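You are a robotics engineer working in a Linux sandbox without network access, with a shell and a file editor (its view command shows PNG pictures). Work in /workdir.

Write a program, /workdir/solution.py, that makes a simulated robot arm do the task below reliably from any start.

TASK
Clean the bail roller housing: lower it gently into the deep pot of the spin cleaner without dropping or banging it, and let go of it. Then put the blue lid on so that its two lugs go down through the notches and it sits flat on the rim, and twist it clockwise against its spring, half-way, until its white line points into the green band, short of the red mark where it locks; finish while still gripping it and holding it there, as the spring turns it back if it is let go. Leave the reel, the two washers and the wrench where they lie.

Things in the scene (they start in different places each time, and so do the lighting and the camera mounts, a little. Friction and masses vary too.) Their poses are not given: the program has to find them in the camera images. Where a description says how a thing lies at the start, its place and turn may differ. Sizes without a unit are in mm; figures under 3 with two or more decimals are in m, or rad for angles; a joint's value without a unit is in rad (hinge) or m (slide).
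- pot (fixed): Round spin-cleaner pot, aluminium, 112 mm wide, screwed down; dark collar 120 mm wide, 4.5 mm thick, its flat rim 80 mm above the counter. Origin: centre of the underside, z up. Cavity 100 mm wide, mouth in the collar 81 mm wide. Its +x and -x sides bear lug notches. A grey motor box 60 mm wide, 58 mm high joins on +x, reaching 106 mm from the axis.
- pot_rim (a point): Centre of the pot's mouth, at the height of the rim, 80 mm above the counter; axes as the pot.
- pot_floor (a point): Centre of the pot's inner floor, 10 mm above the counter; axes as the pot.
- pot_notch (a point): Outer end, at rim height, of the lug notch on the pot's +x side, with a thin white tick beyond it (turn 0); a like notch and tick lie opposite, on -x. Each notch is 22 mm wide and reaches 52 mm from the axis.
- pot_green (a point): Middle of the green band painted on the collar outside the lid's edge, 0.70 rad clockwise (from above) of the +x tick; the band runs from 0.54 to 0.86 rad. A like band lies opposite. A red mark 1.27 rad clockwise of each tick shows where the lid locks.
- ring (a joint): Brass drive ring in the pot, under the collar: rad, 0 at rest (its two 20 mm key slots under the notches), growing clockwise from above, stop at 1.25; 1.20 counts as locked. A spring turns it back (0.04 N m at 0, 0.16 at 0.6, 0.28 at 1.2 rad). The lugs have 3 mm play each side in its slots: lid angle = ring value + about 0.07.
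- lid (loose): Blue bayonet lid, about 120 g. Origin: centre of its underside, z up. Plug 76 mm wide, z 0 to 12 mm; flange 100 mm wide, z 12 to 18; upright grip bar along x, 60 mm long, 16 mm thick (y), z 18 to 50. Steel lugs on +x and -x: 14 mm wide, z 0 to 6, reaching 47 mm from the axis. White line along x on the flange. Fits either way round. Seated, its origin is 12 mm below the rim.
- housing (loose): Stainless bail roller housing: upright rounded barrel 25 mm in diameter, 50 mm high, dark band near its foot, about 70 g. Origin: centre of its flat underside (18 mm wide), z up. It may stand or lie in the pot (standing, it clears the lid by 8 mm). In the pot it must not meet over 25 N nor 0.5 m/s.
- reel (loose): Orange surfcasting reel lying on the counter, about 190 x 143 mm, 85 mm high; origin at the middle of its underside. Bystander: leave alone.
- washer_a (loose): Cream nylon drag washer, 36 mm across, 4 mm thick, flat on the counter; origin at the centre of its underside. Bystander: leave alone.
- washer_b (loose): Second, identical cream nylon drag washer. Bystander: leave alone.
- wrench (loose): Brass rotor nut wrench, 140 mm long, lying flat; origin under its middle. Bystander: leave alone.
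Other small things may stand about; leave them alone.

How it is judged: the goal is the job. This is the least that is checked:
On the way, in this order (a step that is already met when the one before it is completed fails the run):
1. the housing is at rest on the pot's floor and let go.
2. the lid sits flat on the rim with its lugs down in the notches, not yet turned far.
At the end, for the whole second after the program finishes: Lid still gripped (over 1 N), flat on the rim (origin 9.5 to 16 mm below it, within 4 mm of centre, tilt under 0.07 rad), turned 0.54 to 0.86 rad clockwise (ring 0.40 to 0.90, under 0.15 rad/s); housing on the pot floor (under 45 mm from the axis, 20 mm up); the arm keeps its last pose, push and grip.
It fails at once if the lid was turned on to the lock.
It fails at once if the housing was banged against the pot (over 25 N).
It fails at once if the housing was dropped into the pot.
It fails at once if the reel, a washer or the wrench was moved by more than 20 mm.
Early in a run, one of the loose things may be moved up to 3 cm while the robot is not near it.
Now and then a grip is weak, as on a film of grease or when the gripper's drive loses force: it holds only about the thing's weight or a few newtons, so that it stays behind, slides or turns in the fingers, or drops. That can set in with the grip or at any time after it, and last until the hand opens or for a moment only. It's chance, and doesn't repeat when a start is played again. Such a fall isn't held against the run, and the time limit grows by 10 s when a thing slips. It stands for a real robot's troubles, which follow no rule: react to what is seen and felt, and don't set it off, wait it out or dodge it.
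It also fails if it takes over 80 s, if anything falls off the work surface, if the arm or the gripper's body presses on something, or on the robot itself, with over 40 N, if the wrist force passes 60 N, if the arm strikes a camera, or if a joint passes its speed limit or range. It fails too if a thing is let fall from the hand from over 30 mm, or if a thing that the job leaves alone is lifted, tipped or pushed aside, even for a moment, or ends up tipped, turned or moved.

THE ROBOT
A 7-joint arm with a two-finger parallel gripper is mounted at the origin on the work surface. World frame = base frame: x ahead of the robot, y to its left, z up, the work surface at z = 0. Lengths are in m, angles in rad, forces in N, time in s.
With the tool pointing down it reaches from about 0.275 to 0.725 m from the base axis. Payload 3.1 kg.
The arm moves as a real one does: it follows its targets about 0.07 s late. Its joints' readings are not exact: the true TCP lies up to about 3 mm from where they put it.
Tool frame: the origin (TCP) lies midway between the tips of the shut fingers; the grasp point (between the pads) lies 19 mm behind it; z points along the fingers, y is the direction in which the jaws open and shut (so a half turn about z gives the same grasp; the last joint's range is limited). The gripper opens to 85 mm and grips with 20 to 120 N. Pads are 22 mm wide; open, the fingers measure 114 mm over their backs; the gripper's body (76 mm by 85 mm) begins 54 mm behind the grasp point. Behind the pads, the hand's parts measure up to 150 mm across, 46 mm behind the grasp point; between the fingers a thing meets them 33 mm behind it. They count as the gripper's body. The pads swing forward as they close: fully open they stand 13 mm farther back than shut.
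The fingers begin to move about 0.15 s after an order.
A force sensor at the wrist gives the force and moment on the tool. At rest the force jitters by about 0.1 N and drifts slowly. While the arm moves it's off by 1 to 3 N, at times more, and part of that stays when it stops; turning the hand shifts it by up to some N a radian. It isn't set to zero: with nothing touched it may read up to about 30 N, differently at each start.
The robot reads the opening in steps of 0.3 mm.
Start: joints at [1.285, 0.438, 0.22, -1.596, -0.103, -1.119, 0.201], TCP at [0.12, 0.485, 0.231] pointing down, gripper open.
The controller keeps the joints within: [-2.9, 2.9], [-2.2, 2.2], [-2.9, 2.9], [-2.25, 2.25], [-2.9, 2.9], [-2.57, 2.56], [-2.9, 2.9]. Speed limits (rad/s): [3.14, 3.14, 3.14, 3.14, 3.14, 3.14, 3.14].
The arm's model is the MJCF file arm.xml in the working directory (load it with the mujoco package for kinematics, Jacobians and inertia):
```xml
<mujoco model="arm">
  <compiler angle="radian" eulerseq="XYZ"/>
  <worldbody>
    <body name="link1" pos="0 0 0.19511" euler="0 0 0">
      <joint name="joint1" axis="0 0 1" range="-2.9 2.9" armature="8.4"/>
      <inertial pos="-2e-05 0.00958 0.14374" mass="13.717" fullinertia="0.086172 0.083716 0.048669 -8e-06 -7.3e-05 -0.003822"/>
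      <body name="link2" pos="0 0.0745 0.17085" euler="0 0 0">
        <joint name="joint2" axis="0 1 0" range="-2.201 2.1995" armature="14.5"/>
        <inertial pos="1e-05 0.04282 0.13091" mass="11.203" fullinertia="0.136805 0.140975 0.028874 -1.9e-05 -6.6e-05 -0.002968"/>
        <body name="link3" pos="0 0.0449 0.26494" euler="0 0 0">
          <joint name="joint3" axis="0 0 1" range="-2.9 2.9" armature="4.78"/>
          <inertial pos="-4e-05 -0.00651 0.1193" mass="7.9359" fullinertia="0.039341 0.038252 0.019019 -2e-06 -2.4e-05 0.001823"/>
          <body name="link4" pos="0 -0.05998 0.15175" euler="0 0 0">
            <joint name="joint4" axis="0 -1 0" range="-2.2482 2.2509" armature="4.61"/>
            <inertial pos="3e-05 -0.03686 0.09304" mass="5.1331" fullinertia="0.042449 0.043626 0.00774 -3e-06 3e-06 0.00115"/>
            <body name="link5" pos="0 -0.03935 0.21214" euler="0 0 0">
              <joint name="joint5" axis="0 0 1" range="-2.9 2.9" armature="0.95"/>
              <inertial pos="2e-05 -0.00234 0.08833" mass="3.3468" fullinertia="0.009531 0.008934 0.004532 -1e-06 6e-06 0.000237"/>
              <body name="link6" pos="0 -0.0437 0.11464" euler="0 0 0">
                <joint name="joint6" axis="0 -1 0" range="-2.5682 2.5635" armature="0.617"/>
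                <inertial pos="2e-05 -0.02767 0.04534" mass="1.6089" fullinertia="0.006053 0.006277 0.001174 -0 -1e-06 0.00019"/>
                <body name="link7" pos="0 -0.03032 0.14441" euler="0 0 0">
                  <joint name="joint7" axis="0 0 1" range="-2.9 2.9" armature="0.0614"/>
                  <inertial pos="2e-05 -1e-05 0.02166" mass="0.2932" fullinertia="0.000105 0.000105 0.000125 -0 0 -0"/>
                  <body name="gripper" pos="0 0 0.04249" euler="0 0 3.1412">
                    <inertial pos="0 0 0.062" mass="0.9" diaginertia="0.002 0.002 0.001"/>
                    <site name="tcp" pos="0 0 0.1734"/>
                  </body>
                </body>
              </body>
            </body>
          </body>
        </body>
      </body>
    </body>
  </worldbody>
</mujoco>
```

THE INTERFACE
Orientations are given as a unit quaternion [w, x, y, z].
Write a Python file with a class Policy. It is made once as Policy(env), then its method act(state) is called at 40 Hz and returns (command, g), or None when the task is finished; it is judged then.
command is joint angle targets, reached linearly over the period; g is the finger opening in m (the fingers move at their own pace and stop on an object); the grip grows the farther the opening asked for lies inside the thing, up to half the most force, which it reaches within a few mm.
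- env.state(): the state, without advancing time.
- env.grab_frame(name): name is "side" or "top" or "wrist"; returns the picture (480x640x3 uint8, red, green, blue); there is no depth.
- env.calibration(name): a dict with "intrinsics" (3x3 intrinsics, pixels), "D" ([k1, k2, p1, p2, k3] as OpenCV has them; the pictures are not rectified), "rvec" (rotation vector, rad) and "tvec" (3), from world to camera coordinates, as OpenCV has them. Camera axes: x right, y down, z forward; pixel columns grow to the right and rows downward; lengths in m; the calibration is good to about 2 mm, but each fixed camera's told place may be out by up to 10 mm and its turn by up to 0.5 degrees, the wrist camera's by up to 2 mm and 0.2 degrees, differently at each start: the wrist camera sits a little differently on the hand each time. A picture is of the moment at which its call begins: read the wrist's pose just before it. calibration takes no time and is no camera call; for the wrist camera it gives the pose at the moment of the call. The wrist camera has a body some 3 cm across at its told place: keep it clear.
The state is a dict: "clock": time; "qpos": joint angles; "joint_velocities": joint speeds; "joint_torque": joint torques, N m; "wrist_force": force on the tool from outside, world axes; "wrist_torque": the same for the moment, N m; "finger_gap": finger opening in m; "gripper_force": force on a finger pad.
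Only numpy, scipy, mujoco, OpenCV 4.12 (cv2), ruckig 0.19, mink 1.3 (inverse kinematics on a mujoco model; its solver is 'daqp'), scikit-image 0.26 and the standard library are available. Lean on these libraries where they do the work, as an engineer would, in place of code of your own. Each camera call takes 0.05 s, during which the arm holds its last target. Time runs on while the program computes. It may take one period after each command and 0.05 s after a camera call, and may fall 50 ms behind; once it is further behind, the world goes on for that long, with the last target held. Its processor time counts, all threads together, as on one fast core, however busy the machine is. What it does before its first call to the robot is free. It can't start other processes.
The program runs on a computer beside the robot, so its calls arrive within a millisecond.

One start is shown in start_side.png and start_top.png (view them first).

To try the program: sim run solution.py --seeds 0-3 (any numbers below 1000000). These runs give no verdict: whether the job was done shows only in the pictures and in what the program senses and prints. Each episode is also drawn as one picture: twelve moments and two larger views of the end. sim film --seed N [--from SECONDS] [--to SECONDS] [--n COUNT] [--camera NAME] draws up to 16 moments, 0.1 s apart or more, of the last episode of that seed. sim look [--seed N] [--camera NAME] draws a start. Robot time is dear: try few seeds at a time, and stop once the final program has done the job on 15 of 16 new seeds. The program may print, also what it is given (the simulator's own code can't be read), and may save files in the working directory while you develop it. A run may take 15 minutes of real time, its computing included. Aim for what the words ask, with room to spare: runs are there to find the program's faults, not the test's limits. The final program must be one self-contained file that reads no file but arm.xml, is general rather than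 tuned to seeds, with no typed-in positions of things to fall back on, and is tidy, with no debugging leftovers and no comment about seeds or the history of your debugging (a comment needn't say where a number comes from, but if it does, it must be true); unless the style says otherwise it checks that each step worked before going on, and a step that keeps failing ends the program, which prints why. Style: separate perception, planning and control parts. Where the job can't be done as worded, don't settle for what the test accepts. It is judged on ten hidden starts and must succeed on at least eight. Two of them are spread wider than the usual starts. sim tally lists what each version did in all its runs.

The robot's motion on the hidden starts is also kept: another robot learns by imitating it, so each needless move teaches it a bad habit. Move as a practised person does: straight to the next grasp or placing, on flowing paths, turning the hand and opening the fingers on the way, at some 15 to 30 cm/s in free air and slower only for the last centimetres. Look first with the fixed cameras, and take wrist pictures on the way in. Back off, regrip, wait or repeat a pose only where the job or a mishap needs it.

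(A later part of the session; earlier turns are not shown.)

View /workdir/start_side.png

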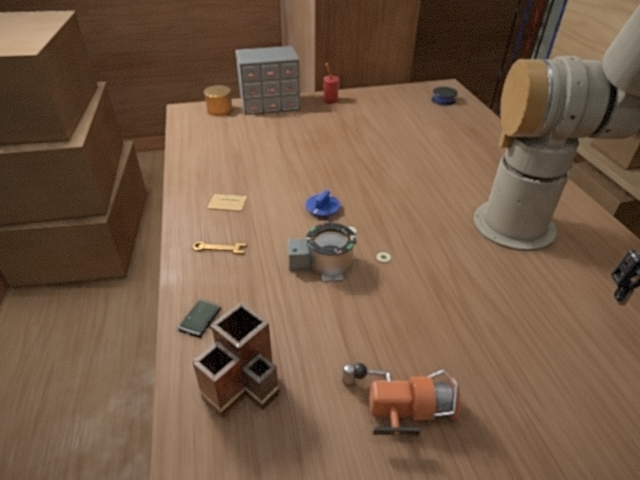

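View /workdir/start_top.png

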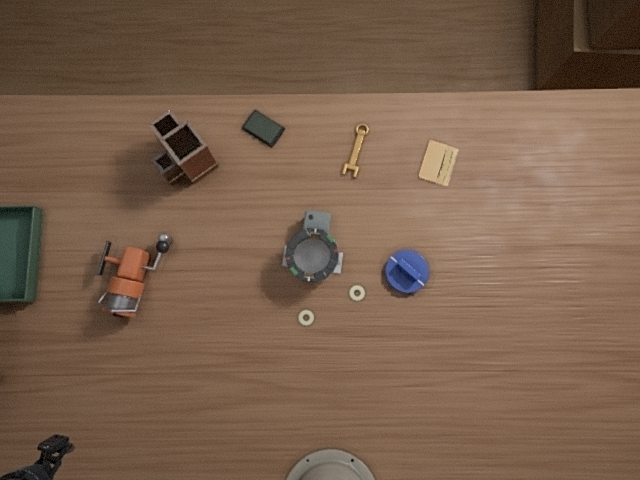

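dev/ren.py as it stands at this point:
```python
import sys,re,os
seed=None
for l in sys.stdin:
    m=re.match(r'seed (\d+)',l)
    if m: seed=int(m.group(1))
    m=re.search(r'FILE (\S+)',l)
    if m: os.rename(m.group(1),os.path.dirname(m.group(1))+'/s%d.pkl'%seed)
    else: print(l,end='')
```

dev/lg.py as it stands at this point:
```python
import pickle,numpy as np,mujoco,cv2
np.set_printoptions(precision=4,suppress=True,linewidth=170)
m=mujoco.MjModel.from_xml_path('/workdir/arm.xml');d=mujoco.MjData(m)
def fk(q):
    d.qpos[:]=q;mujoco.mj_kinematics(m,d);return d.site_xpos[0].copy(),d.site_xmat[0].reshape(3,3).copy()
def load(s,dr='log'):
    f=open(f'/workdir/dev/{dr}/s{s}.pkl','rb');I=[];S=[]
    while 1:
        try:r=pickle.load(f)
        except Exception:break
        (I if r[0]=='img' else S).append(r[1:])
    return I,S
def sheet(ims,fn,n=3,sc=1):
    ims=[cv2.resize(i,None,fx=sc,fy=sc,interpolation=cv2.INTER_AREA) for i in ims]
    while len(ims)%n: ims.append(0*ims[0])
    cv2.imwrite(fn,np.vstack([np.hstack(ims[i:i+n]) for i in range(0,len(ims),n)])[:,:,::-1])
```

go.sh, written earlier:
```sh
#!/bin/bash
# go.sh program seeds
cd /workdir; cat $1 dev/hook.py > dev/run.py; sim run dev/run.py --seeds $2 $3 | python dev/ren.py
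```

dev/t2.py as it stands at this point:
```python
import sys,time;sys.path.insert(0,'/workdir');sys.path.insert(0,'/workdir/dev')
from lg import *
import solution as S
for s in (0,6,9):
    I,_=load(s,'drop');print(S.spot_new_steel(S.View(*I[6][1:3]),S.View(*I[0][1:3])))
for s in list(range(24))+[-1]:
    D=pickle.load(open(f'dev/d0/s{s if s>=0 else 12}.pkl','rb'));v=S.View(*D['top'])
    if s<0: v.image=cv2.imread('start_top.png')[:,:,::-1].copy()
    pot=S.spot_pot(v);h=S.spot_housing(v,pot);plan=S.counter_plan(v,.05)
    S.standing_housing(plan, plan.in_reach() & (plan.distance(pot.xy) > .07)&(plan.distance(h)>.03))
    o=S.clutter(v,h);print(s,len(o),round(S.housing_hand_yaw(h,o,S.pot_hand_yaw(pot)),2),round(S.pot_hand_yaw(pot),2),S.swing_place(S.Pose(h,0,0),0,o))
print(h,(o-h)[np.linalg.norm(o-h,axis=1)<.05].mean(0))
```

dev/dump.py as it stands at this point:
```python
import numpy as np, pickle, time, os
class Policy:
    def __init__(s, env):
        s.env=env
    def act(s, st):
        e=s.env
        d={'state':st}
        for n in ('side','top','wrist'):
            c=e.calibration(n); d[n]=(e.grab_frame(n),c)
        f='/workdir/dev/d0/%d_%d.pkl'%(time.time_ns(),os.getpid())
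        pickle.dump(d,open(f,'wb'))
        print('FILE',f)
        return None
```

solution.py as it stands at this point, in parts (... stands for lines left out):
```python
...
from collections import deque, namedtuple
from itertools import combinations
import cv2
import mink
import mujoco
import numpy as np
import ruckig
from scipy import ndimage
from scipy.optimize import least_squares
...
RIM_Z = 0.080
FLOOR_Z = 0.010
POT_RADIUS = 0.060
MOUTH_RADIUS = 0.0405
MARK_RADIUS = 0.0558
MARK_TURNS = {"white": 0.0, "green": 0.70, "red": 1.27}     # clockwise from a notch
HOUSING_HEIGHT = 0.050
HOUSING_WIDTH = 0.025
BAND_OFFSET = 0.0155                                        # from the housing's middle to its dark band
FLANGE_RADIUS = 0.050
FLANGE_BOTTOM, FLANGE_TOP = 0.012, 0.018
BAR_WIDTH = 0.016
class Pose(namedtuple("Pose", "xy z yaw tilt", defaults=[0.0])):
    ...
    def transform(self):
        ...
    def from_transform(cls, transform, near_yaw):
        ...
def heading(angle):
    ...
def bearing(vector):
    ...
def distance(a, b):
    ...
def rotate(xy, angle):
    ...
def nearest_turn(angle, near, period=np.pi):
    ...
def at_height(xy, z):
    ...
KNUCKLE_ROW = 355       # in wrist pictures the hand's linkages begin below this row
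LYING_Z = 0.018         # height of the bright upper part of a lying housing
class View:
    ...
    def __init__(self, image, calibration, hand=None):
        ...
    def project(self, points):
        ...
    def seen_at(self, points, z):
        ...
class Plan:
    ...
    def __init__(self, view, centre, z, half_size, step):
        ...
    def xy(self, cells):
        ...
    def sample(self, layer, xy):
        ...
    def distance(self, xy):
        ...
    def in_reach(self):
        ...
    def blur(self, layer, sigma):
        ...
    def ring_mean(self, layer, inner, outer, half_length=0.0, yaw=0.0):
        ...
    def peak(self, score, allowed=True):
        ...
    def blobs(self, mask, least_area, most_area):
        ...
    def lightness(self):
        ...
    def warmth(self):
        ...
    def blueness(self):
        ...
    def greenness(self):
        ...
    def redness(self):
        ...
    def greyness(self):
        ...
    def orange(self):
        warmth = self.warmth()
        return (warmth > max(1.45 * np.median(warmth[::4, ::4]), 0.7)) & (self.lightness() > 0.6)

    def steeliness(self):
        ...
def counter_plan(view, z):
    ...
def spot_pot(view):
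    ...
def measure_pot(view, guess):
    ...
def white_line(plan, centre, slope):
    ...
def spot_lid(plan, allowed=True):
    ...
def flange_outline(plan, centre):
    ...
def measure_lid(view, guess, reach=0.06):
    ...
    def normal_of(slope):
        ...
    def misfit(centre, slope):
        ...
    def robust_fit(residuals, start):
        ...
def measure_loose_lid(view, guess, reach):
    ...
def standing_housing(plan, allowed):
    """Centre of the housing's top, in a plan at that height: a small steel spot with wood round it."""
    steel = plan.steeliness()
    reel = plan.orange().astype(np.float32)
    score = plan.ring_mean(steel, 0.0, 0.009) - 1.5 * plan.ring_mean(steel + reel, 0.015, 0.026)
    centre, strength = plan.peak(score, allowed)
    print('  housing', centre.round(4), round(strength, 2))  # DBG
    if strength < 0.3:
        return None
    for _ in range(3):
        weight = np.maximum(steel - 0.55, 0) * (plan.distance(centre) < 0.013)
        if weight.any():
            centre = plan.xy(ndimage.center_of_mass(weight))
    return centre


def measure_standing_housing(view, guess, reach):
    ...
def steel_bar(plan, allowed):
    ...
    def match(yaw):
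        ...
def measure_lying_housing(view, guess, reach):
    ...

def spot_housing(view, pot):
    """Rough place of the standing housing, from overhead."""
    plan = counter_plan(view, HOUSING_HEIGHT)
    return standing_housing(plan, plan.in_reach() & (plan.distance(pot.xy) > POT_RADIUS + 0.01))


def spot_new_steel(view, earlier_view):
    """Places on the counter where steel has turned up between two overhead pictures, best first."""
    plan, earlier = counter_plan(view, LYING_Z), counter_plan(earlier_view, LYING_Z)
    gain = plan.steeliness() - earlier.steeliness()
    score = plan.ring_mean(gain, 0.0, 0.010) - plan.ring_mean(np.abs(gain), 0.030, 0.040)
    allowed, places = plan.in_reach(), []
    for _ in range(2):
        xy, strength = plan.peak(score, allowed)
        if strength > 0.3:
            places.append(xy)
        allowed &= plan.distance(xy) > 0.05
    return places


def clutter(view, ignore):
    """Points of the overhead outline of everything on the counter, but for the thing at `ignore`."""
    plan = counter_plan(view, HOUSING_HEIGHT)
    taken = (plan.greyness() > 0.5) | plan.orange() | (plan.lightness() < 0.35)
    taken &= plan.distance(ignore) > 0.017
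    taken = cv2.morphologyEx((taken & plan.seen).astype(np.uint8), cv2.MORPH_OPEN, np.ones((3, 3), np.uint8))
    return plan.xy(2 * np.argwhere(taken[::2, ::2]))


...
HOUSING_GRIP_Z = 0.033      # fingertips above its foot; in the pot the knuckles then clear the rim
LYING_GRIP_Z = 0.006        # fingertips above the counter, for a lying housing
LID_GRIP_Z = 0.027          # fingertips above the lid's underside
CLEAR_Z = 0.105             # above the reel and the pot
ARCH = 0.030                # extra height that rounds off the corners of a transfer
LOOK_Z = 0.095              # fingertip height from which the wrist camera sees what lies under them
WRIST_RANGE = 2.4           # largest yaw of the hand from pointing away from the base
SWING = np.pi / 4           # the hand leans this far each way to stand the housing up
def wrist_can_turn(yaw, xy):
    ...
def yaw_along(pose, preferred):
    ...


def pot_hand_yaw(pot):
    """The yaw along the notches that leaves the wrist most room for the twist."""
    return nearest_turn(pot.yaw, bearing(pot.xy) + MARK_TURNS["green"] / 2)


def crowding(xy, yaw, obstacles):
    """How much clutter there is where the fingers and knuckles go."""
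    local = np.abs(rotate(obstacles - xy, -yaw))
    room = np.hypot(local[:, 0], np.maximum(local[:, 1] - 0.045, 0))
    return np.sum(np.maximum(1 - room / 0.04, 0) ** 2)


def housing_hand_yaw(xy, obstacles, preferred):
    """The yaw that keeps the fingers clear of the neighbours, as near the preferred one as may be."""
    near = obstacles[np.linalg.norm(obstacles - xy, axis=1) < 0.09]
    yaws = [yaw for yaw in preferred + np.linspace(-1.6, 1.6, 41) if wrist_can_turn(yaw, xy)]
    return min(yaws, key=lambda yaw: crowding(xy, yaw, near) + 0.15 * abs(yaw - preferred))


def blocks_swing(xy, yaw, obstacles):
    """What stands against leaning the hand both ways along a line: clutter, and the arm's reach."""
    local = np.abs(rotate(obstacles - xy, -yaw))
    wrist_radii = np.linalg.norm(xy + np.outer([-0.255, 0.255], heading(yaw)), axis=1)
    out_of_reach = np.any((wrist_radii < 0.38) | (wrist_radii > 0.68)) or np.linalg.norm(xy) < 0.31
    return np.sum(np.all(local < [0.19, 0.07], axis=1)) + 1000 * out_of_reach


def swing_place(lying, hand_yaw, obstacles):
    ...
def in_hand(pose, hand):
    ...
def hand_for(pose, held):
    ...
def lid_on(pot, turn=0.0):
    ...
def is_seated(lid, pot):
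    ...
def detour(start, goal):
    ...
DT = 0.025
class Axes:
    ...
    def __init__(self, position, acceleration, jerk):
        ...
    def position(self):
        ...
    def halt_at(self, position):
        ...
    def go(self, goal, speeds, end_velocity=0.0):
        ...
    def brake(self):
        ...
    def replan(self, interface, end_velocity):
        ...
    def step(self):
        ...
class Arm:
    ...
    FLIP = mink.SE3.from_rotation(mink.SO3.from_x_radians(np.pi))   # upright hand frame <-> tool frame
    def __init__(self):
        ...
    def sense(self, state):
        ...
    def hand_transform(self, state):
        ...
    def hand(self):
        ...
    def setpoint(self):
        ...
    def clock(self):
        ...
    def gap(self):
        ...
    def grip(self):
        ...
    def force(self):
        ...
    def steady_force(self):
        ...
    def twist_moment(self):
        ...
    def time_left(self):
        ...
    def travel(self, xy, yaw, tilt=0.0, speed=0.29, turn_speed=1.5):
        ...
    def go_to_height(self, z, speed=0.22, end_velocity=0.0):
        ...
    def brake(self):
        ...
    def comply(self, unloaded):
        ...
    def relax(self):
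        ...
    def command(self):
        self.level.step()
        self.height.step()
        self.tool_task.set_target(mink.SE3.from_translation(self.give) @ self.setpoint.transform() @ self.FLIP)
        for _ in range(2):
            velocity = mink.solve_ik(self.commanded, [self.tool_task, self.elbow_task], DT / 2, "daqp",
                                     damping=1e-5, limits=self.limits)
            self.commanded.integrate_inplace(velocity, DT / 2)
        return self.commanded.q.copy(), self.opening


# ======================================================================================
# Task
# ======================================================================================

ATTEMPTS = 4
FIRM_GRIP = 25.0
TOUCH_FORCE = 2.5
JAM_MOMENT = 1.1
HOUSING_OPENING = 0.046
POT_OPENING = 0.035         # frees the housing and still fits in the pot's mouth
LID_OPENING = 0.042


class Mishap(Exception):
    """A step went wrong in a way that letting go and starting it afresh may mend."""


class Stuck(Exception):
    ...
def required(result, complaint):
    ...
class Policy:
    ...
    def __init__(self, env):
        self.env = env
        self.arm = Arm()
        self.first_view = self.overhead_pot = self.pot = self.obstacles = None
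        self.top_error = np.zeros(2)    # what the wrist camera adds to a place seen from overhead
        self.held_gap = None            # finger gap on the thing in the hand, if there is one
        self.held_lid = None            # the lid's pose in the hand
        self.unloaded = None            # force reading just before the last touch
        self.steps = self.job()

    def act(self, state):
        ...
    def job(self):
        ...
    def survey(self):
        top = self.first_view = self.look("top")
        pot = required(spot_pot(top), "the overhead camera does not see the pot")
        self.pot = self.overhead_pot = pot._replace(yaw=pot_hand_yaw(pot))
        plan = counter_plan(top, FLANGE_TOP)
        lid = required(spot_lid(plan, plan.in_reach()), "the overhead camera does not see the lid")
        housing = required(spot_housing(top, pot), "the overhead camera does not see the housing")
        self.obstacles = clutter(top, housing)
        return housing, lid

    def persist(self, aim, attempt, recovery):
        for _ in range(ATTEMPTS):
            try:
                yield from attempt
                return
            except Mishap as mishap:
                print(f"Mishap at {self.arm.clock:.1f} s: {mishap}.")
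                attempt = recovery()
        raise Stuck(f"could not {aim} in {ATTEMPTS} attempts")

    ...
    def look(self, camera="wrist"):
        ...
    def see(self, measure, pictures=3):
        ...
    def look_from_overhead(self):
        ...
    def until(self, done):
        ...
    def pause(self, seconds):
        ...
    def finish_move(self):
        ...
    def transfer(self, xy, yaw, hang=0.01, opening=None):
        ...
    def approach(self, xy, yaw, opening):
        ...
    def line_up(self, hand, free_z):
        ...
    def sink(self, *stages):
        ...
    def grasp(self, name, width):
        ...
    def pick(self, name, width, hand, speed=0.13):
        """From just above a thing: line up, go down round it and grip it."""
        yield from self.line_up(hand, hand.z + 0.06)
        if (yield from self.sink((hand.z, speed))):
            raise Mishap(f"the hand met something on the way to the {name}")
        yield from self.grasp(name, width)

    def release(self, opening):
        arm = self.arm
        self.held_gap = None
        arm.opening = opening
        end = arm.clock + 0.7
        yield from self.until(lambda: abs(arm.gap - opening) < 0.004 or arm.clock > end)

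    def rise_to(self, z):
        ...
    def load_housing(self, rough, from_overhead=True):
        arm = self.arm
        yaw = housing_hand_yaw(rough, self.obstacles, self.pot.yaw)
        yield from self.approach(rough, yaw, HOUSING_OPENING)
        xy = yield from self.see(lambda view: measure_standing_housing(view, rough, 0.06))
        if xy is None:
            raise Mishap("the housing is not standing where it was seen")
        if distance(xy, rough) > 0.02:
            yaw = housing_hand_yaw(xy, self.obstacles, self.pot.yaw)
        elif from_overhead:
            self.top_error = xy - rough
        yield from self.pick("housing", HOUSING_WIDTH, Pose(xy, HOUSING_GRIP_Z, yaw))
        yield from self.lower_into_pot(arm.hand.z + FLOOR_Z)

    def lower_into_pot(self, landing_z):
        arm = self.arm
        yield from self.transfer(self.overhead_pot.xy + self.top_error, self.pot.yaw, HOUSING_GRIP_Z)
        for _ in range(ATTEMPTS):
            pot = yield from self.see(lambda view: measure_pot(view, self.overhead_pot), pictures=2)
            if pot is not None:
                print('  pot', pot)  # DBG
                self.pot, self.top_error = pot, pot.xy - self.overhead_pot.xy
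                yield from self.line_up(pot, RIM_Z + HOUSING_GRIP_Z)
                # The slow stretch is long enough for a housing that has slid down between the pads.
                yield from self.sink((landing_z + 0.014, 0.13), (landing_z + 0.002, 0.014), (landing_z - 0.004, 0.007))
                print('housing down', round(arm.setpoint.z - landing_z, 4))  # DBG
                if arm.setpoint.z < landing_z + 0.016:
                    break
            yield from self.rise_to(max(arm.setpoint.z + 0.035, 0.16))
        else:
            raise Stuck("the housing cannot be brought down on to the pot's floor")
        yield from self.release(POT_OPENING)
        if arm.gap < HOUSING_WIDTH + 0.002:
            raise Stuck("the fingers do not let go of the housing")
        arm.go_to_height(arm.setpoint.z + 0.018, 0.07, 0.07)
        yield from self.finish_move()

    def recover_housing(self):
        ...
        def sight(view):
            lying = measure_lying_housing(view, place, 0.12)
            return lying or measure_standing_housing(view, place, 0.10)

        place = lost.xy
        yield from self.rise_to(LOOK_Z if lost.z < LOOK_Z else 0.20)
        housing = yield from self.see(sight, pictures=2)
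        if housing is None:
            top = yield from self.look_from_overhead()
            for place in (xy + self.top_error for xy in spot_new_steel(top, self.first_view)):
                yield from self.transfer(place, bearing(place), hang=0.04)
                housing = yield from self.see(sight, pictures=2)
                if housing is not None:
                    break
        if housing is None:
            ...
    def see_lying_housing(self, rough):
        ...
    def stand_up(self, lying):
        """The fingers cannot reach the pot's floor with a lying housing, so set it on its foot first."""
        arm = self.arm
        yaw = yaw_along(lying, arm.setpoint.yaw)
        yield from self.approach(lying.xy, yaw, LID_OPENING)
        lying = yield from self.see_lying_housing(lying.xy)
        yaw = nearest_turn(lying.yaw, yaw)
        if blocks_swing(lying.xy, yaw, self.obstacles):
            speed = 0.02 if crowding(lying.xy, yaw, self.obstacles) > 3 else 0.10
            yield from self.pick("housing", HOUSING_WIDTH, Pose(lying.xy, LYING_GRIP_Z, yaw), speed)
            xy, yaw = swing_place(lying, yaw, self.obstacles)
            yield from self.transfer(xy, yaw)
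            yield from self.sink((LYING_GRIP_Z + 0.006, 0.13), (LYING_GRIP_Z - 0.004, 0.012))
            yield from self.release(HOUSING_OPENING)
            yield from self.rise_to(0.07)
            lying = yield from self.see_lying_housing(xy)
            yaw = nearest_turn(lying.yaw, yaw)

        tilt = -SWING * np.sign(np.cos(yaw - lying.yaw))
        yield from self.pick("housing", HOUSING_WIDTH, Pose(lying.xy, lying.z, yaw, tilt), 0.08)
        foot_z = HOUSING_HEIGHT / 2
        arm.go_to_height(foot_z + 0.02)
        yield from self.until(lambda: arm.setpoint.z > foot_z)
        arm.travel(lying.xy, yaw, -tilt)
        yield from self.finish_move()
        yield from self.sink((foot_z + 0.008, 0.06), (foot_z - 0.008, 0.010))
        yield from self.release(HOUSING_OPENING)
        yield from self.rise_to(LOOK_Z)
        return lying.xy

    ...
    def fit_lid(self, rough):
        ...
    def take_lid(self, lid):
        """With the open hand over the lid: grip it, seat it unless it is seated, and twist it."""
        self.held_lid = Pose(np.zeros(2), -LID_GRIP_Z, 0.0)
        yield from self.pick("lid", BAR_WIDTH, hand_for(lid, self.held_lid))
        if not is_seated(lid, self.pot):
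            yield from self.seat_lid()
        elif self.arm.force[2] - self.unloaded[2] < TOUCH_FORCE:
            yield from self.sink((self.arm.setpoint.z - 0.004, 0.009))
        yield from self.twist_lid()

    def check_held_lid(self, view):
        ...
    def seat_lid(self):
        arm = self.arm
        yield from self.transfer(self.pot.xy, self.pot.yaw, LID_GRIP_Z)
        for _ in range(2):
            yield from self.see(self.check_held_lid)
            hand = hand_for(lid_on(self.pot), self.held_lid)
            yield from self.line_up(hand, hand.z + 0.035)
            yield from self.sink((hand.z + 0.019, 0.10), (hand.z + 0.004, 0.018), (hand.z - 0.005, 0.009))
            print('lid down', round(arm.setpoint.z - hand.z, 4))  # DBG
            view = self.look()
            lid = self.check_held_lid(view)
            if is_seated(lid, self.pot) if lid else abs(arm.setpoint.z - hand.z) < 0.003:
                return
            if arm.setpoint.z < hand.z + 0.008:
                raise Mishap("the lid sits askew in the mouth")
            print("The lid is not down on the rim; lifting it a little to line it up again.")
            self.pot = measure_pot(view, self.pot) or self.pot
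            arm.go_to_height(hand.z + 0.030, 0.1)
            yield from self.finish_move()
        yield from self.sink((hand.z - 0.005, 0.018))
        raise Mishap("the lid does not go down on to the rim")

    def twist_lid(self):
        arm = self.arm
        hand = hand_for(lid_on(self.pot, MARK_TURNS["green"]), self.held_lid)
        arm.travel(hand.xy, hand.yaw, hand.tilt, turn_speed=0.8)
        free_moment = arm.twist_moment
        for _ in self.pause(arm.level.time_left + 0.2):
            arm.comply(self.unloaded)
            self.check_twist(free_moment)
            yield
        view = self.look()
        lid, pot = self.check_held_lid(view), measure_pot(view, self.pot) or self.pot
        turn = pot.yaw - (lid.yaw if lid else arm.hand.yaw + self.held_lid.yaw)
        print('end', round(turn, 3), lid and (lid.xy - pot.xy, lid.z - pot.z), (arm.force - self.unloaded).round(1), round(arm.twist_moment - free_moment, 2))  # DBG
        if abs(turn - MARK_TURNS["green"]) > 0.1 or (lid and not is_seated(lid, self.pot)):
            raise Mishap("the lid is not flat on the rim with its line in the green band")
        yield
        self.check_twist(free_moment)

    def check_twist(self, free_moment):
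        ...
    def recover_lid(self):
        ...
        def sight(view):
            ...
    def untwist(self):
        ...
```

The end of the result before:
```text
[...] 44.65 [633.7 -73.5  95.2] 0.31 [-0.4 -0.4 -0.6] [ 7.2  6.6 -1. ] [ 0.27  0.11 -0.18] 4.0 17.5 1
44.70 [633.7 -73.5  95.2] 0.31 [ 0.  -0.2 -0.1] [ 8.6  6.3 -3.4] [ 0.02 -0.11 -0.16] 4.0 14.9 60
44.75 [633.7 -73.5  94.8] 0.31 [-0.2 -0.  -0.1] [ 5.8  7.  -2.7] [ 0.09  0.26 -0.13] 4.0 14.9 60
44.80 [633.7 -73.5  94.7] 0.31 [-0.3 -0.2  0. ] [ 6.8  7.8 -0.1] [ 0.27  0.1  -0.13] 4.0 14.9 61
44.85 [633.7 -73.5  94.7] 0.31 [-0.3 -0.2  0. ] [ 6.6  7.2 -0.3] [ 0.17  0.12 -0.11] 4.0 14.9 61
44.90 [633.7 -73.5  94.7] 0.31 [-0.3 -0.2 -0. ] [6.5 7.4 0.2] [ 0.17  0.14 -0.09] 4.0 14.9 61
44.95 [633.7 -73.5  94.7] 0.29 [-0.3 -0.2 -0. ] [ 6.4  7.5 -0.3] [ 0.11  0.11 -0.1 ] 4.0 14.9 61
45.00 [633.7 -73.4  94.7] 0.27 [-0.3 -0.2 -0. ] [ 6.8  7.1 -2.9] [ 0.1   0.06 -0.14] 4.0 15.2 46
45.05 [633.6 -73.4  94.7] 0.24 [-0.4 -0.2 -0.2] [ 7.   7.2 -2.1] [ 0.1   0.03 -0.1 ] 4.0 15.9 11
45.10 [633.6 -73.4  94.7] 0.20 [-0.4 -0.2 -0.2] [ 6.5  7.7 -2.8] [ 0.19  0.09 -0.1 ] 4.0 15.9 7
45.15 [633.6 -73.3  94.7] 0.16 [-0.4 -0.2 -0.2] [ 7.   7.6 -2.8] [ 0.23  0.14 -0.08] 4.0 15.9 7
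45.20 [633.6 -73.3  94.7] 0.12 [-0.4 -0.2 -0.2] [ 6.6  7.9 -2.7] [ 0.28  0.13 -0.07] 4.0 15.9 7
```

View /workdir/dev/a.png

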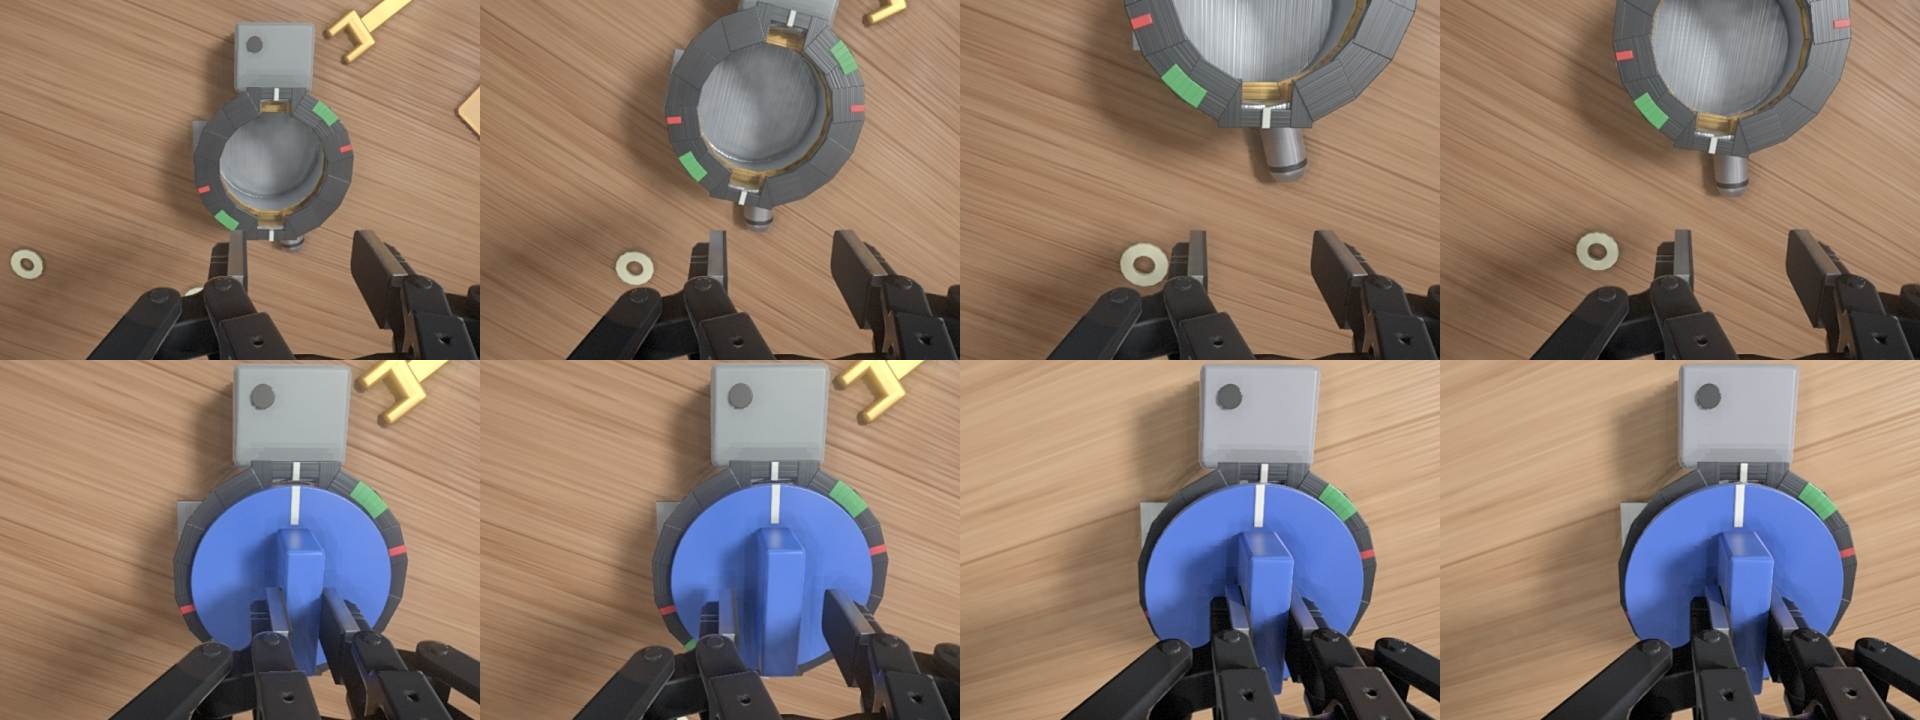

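```bash
cd /workdir; python - <<'E'
s=open('solution.py').read()
def rep(a,b):
    global s
    assert s.count(a)==1,a
    s=s.replace(a,b)
rep("ATTEMPTS = 4","ATTEMPTS = 6")
rep("& (self.lightness() > 0.6)","& (self.lightness() > 0.4)")
rep('''    reel = plan.orange().astype(np.float32)
    score = plan.ring_mean(steel, 0.0, 0.009) - 1.5 * plan.ring_mean(steel + reel, 0.015, 0.026)
''','''    reel = plan.orange().astype(np.float32)
    score = plan.ring_mean(steel, 0.0, 0.009) - 1.5 * plan.ring_mean(steel + reel, 0.015, 0.028)
''')
rep('''    if strength < 0.3:
        return None''','''    if strength < 0.42:
        return None''')
rep("def spot_new_steel(view, earlier_view):","def spot_new_steel(view, earlier_view, pot, arm_xy):")
rep('''    allowed, places = plan.in_reach(), []
''','''    allowed = plan.in_reach() & (plan.distance(pot.xy) > MOUTH_RADIUS + 0.01) & (plan.distance(arm_xy) > 0.19)
    places = []
''')
rep('''            for place in (xy + self.top_error for xy in spot_new_steel(top, self.first_view)):
                yield from self.transfer(place, bearing(place), hang=0.04)
                housing = yield from self.see(sight, pictures=2)
                if housing is not None:
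                    break
''','''            for xy in spot_new_steel(top, self.first_view, self.overhead_pot, arm.setpoint.xy):
                place = xy + self.top_error
                yield from self.transfer(place, yaw_to_see(place, self.pot), hang=0.04)
                housing = yield from self.see(sight, pictures=2)
                if housing is not None:
                    break
                if distance(place, self.pot.xy) < 0.12:
                    raise Stuck("the housing seems to lie against the pot, where the wrist camera cannot make it out")
''')
rep('''def crowding(''','''def yaw_to_see(xy, pot):
    """A yaw at which the pot does not stand between the wrist camera and a place."""
    outward = bearing(xy)
    if distance(xy, pot.xy) > 0.13:
        return outward
    return outward + np.clip(nearest_turn(bearing(xy - pot.xy) - outward, 0.0, 2 * np.pi), -2.0, 2.0)


def crowding(''')
rep('''        for _ in range(2):
            yield from self.see(self.check_held_lid)
''','''        for attempt in range(3):
            if attempt:
                yield from self.look_at_pot_again()
            yield from self.see(self.check_held_lid)
''')
rep('''            view = self.look()
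            lid = self.check_held_lid(view)
            if is_seated''','''            lid = self.check_held_lid(self.look())
            if is_seated''')
rep('''            print("The lid is not down on the rim; lifting it a little to line it up again.")
            self.pot = measure_pot(view, self.pot) or self.pot
            arm.go_to_height(hand.z + 0.030, 0.1)
            yield from self.finish_move()
        yield from self.sink((hand.z - 0.005, 0.018))
        raise Mishap("the lid does not go down on to the rim")
''','''            print("The lid has landed on top of the collar.")
        raise Mishap("the lid does not go down into the mouth")

    def look_at_pot_again(self):
        """Lift the lid and draw it back far enough to uncover the pot's marks."""
        arm = self.arm
        start = arm.setpoint
        arm.go_to_height(start.z + 0.03)
        yield from self.until(lambda: arm.setpoint.z > start.z + 0.01)
        arm.travel(start.xy - 0.025 * heading(start.yaw), start.yaw, start.tilt)
        yield from self.finish_move()
        self.pot = (yield from self.see(lambda view: measure_pot(view, self.pot))) or self.pot
''')
rep('''        for _ in range(ATTEMPTS):
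            pot = yield''','''        for _ in range(3):
            pot = yield''')
open('solution.py','w').write(s)
E
sed -i "s/for n in ('side','top','wrist')/for n in ('top',)/" dev/dump.py; sim run dev/dump.py --seeds 24-63 | python dev/ren.py | tail -1
cat > dev/t2.py <<'E'
import sys,io,contextlib;sys.path.insert(0,'/workdir');sys.path.insert(0,'/workdir/dev')
from lg import *
import solution as S
ims=[]
for s in list(range(64))+[-1]:
    D=pickle.load(open(f'dev/d0/s{s if s>=0 else 12}.pkl','rb'));v=S.View(*D['top'])
    if s<0: v.image=cv2.imread('start_top.png')[:,:,::-1].copy()
    b=io.StringIO()
    with contextlib.redirect_stdout(b):
        pot=S.spot_pot(v);h=S.spot_housing(v,pot);plan=S.counter_plan(v,.05)
        S.standing_housing(plan, plan.in_reach() & (plan.distance(pot.xy) > .07)&(plan.distance(h)>.03))
    pl=S.counter_plan(v,.018);lid=S.spot_lid(pl,pl.in_reach());o=S.clutter(v,h);y=S.housing_hand_yaw(h,o,S.pot_hand_yaw(pot))
    print(s,*[l.split()[-1] for l in b.getvalue().splitlines()],'rl %.2f rh %.2f'%(np.linalg.norm(lid.xy),np.linalg.norm(h)),end=' | ' if s%5<4 else '\n')
    im=v.image.copy()
    for xy,z,a in((pot.xy,.08,pot.yaw),(lid.xy,.018,lid.yaw),(h,.05,y+np.pi/2)):
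        p=v.project(S.at_height(np.array([xy+.065*S.heading(a),xy-.065*S.heading(a),xy]),z)).round().astype(int)
        for q in p: cv2.circle(im,tuple(map(int,q)),2,(255,255,0),-1)
    if s>23: ims.append(im[130:360,90:510])
sheet(ims,'dev/a.png',5,.92)
E
python dev/t2.py
```

View /workdir/dev/a.png

```text
40 run
0 0.7 0.45 rl 0.61 rh 0.67 | 1 0.76 0.42 rl 0.64 rh 0.60 | 2 0.63 0.39 rl 0.55 rh 0.58 | 3 0.71 0.45 rl 0.69 rh 0.53 | 4 0.74 0.49 rl 0.64 rh 0.69
5 0.75 0.53 rl 0.47 rh 0.43 | 6 0.71 0.39 rl 0.69 rh 0.60 | 7 0.71 0.41 rl 0.58 rh 0.48 | 8 0.79 0.43 rl 0.70 rh 0.50 | 9 0.73 0.49 rl 0.51 rh 0.49
10 0.79 0.52 rl 0.47 rh 0.69 | 11 0.7 0.42 rl 0.45 rh 0.52 | 12 0.81 0.39 rl 0.52 rh 0.57 | 13 0.76 0.39 rl 0.71 rh 0.58 | 14 0.75 0.42 rl 0.68 rh 0.50
15 0.58 0.38 rl 0.60 rh 0.51 | 16 0.8 0.43 rl 0.60 rh 0.70 | 17 0.73 0.55 rl 0.51 rh 0.62 | 18 0.74 0.56 rl 0.70 rh 0.57 | 19 0.65 0.41 rl 0.63 rh 0.58
20 0.7 0.5 rl 0.59 rh 0.69 | 21 0.7 0.53 rl 0.62 rh 0.63 | 22 0.82 0.38 rl 0.61 rh 0.55 | 23 0.86 0.37 rl 0.66 rh 0.51 | 24 0.63 0.3 rl 0.56 rh 0.60
25 0.74 0.48 rl 0.57 rh 0.45 | 26 0.69 0.49 rl 0.47 rh 0.63 | 27 0.79 0.39 rl 0.66 rh 0.54 | 28 0.71 0.44 rl 0.59 rh 0.61 | 29 0.88 0.47 rl 0.44 rh 0.46
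30 0.59 0.35 rl 0.68 rh 0.55 | 31 0.77 0.42 rl 0.65 rh 0.64 | 32 0.74 0.41 rl 0.70 rh 0.58 | 33 0.74 0.52 rl 0.63 rh 0.64 | 34 0.67 0.49 rl 0.53 rh 0.49
35 0.63 0.52 rl 0.56 rh 0.61 | 36 0.82 0.42 rl 0.49 rh 0.54 | 37 0.76 0.53 rl 0.63 rh 0.52 | 38 0.68 0.45 rl 0.59 rh 0.54 | 39 0.78 0.41 rl 0.63 rh 0.53
40 0.68 0.55 rl 0.56 rh 0.55 | 41 0.68 0.42 rl 0.51 rh 0.54 | 42 0.63 0.52 rl 0.43 rh 0.58 | 43 0.79 0.6 rl 0.64 rh 0.67 | 44 0.59 0.38 rl 0.64 rh 0.56
45 0.7 0.44 rl 0.56 rh 0.68 | 46 0.82 0.44 rl 0.49 rh 0.63 | 47 0.61 0.4 rl 0.59 rh 0.73 | 48 0.79 0.38 rl 0.53 rh 0.68 | 49 0.62 0.38 rl 0.61 rh 0.62
50 0.79 0.44 rl 0.70 rh 0.48 | 51 0.79 0.55 rl 0.49 rh 0.55 | 52 0.86 0.43 rl 0.58 rh 0.63 | 53 0.74 0.44 rl 0.52 rh 0.50 | 54 0.73 0.46 rl 0.53 rh 0.60
55 0.73 0.56 rl 0.55 rh 0.55 | 56 0.76 0.46 rl 0.61 rh 0.62 | 57 0.78 0.49 rl 0.56 rh 0.61 | 58 0.64 0.53 rl 0.63 rh 0.63 | 59 0.77 0.42 rl 0.45 rh 0.44
60 0.72 0.43 rl 0.48 rh 0.63 | 61 0.78 0.42 rl 0.60 rh 0.58 | 62 0.64 0.53 rl 0.47 rh 0.67 | 63 0.76 0.48 rl 0.60 rh 0.50 | -1 0.69 0.43 rl 0.52 rh 0.68
```

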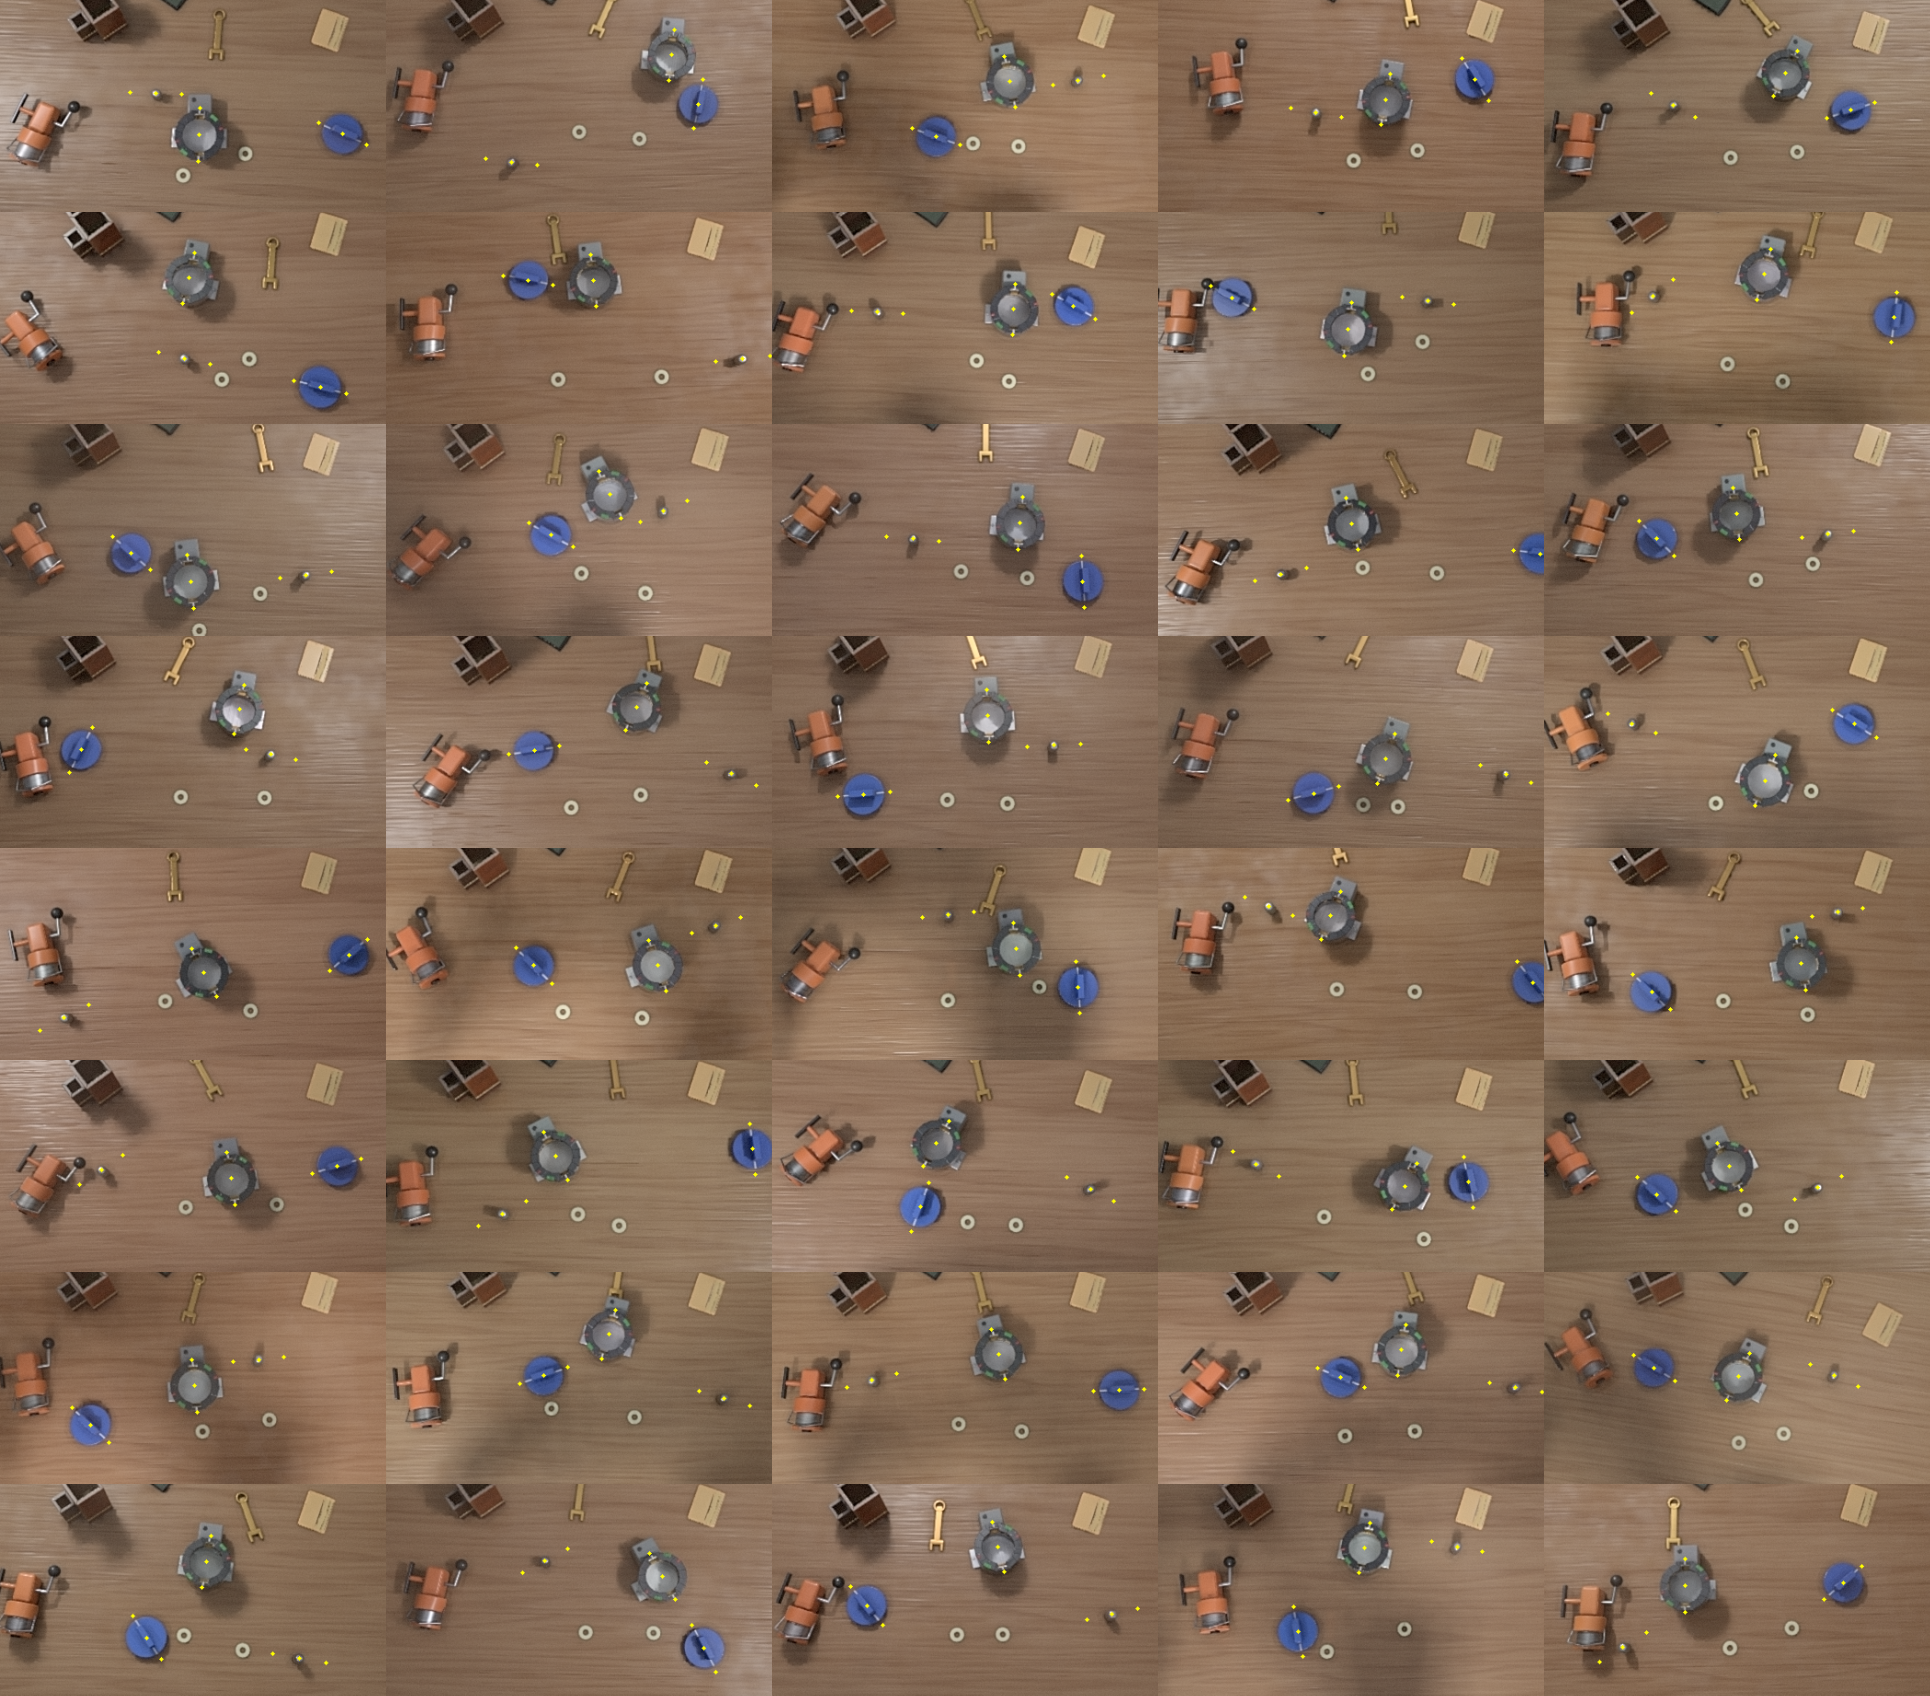

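```bash
cd /workdir; python - <<'E'
s=open('solution.py').read()
def rep(a,b):
    global s
    assert s.count(a)==1,a
    s=s.replace(a,b)
rep('''    reel = plan.orange().astype(np.float32)
    score = plan.ring_mean(steel, 0.0, 0.009) - 1.5 * plan.ring_mean(steel + reel, 0.015, 0.028)
''','''    on_reel = np.minimum(plan.ring_mean(plan.orange().astype(np.float32), 0.0, 0.026) / 0.12, 1)
    score = plan.ring_mean(steel, 0.0, 0.009) - 1.5 * plan.ring_mean(steel, 0.015, 0.026) - 0.35 * on_reel
''')
a=s.index("def clutter");b=s.index("# ====",a)
s=s[:a]+'''def clutter(view, housing):
    """Points of the overhead outline of all but the housing, and of the reel and other dark things alone."""
    plan = counter_plan(view, HOUSING_HEIGHT)
    bulky = (plan.orange() | (plan.lightness() < 0.45)) & (plan.blueness() < 0.05)
    allowed = plan.seen & (plan.distance(housing) > 0.017)

    def points(mask):
        mask = cv2.morphologyEx((mask & allowed).astype(np.uint8), cv2.MORPH_OPEN, np.ones((3, 3), np.uint8))
        return plan.xy(2 * np.argwhere(mask[::2, ::2]))

    return points(bulky | (plan.greyness() > 0.5)), points(bulky)


'''+s[b:]
rep("self.obstacles = clutter(top, housing)","self.obstacles, self.overhangs = clutter(top, housing)")
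rep("self.pot = self.obstacles = None","self.pot = self.obstacles = self.overhangs = None")
rep('''def blocks_swing(''','''def sidestep(xy, radius, overhangs):
    """A short shift after which a round thing can rise without brushing its neighbours."""
    near = overhangs[np.linalg.norm(overhangs - xy, axis=1) < radius + 0.04] - xy
    directions = heading(np.linspace(0, 2 * np.pi, 16, endpoint=False))
    shifts = np.vstack([np.zeros(2), 0.012 * directions, 0.024 * directions])
    overlap = np.maximum(radius + 0.012 - np.linalg.norm(near[None] - shifts[:, None], axis=2), 0)
    return shifts[np.argmin(overlap.sum(axis=1) + 0.5 * np.linalg.norm(shifts, axis=1))]


def blocks_swing(''')
rep('''    def release(''','''    def draw_clear(self, radius):
        """Ease the thing just gripped away from anything that it would brush on the way up."""
        arm = self.arm
        start = arm.setpoint
        shift = sidestep(start.xy, radius, self.overhangs + self.top_error)
        print('shift', shift)  # DBG
        if shift.any():
            arm.go_to_height(start.z + 0.008, 0.04)
            yield from self.pause(0.15)
            arm.travel(start.xy + shift, start.yaw, start.tilt)
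            yield from self.until(lambda: arm.level.time_left < 0.25)

    def release(''')
rep('''        yield from self.lower_into_pot(arm.hand.z + FLOOR_Z)
''','''        landing_z = arm.hand.z + FLOOR_Z
        yield from self.draw_clear(HOUSING_WIDTH / 2)
        yield from self.lower_into_pot(landing_z)
''')
rep('''        if not is_seated(lid, self.pot):
            yield from self.seat_lid()
''','''        if not is_seated(lid, self.pot):
            if lid.z < 0.01:
                yield from self.draw_clear(FLANGE_RADIUS)
            yield from self.seat_lid()
''')
rep("LID_OPENING = 0.042","LID_OPENING = 0.037")
rep("self.approach(lying.xy, yaw, LID_OPENING)","self.approach(lying.xy, yaw, HOUSING_OPENING)")
rep("HOUSING_OPENING = 0.046","HOUSING_OPENING = 0.044")
open('solution.py','w').write(s)
E
sed -i 's/o=S.clutter(v,h);/o,ov=S.clutter(v,h);/; s/'"'rl %.2f rh %.2f'%(np.linalg.norm(lid.xy),np.linalg.norm(h))"'/*[int(1e3*np.linalg.norm(S.sidestep(*a,ov))) for a in((lid.xy,.05),(h,.0125))]/' dev/t2.py; python dev/t2.py; dev/go.sh solution.py 32,63,47,49 | sed 's/np.float64//g' | grep -vE 'lidfit|held Pose|look|printed'
```

```text
0 0.7 0.41 0 0 | 1 0.75 0.41 0 0 | 2 0.63 0.39 0 0 | 3 0.71 0.4 0 0 | 4 0.73 0.52 0 0
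5 0.75 0.5 0 0 | 6 0.7 0.34 0 0 | 7 0.7 0.39 0 0 | 8 0.79 0.41 0 0 | 9 0.72 0.49 0 0
10 0.78 0.48 0 0 | 11 0.7 0.4 0 0 | 12 0.81 0.41 0 0 | 13 0.75 0.38 0 0 | 14 0.75 0.37 12 0
15 0.57 0.31 0 0 | 16 0.8 0.39 0 0 | 17 0.73 0.49 0 0 | 18 0.73 0.55 0 0 | 19 0.66 0.37 0 0
20 0.69 0.47 0 0 | 21 0.69 0.46 0 0 | 22 0.82 0.33 0 0 | 23 0.85 0.39 0 0 | 24 0.63 0.27 0 0
25 0.74 0.43 0 0 | 26 0.68 0.46 0 0 | 27 0.78 0.39 0 0 | 28 0.71 0.4 0 0 | 29 0.88 0.46 0 0
30 0.6 0.35 0 0 | 31 0.76 0.39 0 0 | 32 0.73 0.35 24 0 | 33 0.73 0.49 0 0 | 34 0.67 0.46 0 0
35 0.62 0.48 0 0 | 36 0.81 0.39 0 0 | 37 0.76 0.49 0 0 | 38 0.68 0.4 0 0 | 39 0.77 0.41 0 0
40 0.68 0.51 0 0 | 41 0.68 0.4 0 0 | 42 0.63 0.45 0 0 | 43 0.78 0.58 0 0 | 44 0.6 0.34 0 0
45 0.7 0.45 0 0 | 46 0.81 0.36 0 0 | 47 0.6 0.35 0 0 | 48 0.78 0.33 12 0 | 49 0.62 0.33 0 0
50 0.79 0.41 0 0 | 51 0.78 0.49 0 0 | 52 0.85 0.42 0 0 | 53 0.74 0.44 0 0 | 54 0.72 0.44 0 0
55 0.73 0.52 0 0 | 56 0.75 0.44 0 0 | 57 0.77 0.47 0 0 | 58 0.64 0.58 0 0 | 59 0.77 0.35 0 0
60 0.72 0.39 0 0 | 61 0.77 0.35 0 0 | 62 0.63 0.5 0 0 | 63 0.76 0.43 0 0 | -1 0.67 0.38 0 12
seed 32: ran (19.82 s)
  peaks (forces smoothed over 0.04 s; joint_speed as a share of its limit): {'wrist_N': 22.58, 'joint_speed': 0.37}
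      housing [ 0.564 -0.116] 0.73
      housing [ 0.5599 -0.1621] 0.82
    shift [0. 0.]
      pot Pose(xy=array([0.49254265, 0.06855365]), z=(0.07856531793235419), yaw=(-0.18178839061829266), tilt=0.0)
    touch 9.05 0.042 [-0.3 -0.1  5.5]
    housing down -0.0003
    shift [-0.0091844  -0.02217311]
    touch 17.0 0.0944 [-1.1  1.4 14.2]
    lid down 0.0007
    end 0.702 (array([-5.54032329e-05,  9.98744567e-04]), (-0.011726257252695896)) [-2.  -0.3 23.4] 0.49
    Done: the housing is in the pot and the lid is held in the green band.
seed 63: ran (18.15 s)
  peaks (forces smoothed over 0.04 s; joint_speed as a share of its limit): {'wrist_N': 9.32, 'joint_speed': 0.27}
      housing [0.39  0.312] 0.76
      housing [0.4042 0.3069] 0.9
    shift [0. 0.]
      pot Pose(xy=array([0.54708228, 0.17359275]), z=(0.07803613305291662), yaw=(0.0023771887873151876), tilt=0.0)
    touch 7.025 0.0423 [-0.2 -0.2  4.6]
    housing down -0.0002
    shift [0. 0.]
    touch 15.325 0.0919 [-1.2  1.  11. ]
    lid down 0.0005
    end 0.708 (array([ 0.00142364, -0.00019899]), (-0.01264863267982659)) [ 1.   2.5 10.1] 0.4
    Done: the housing is in the pot and the lid is held in the green band.
seed 47: ran (19.67 s)
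  peaks (forces smoothed over 0.04 s; joint_speed as a share of its limit): {'wrist_N': 8.8, 'joint_speed': 0.47}
      housing [0.67  0.288] 0.6
      housing [0.6645 0.2737] 0.89
    shift [0. 0.]
      pot Pose(xy=array([0.62389384, 0.11352134]), z=(0.07650613464657521), yaw=(-0.3973428873943847), tilt=0.0)
    touch 7.7 0.0423 [-0.3 -0.4  3.5]
    housing down -0.0002
    shift [0. 0.]
    touch 16.85 0.0913 [-0.6  0.4  4.4]
    lid down 0.0015
    end 0.714 (array([-6.32854276e-05, -1.06301370e-03]), (-0.013668006024400117)) [4.  3.9 6.4] 0.25
    Done: the housing is in the pot and the lid is held in the green band.
seed 49: ran (17.87 s)
  peaks (forces smoothed over 0.04 s; joint_speed as a share of its limit): {'wrist_N': 10.9, 'joint_speed': 0.3}
      housing [0.542 0.306] 0.62
      housing [0.5443 0.3066] 0.82
    shift [0. 0.]
      pot Pose(xy=array([ 0.50689622, -0.02229928]), z=(0.07775391008277793), yaw=(0.12120181675437225), tilt=0.0)
    touch 7.675 0.042 [-1.   0.8  7.2]
    housing down -0.0004
    shift [0. 0.]
    touch 15.05 0.092 [0.3 0.4 3.3]
    lid down 0.0017
    end 0.7 (array([0.0004649, 0.0001787]), (-0.012544122611882147)) [2.2 3.  8.9] 0.13
    Done: the housing is in the pot and the lid is held in the green band.
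seed 32 drawn, picture: /workdir/pics/film_92_32.png
seed 47 drawn, picture: /workdir/pics/film_92_47.png
seed 49 drawn, picture: /workdir/pics/film_92_49.png
seed 63 drawn, picture: /workdir/pics/film_92_63.png
4 run
```

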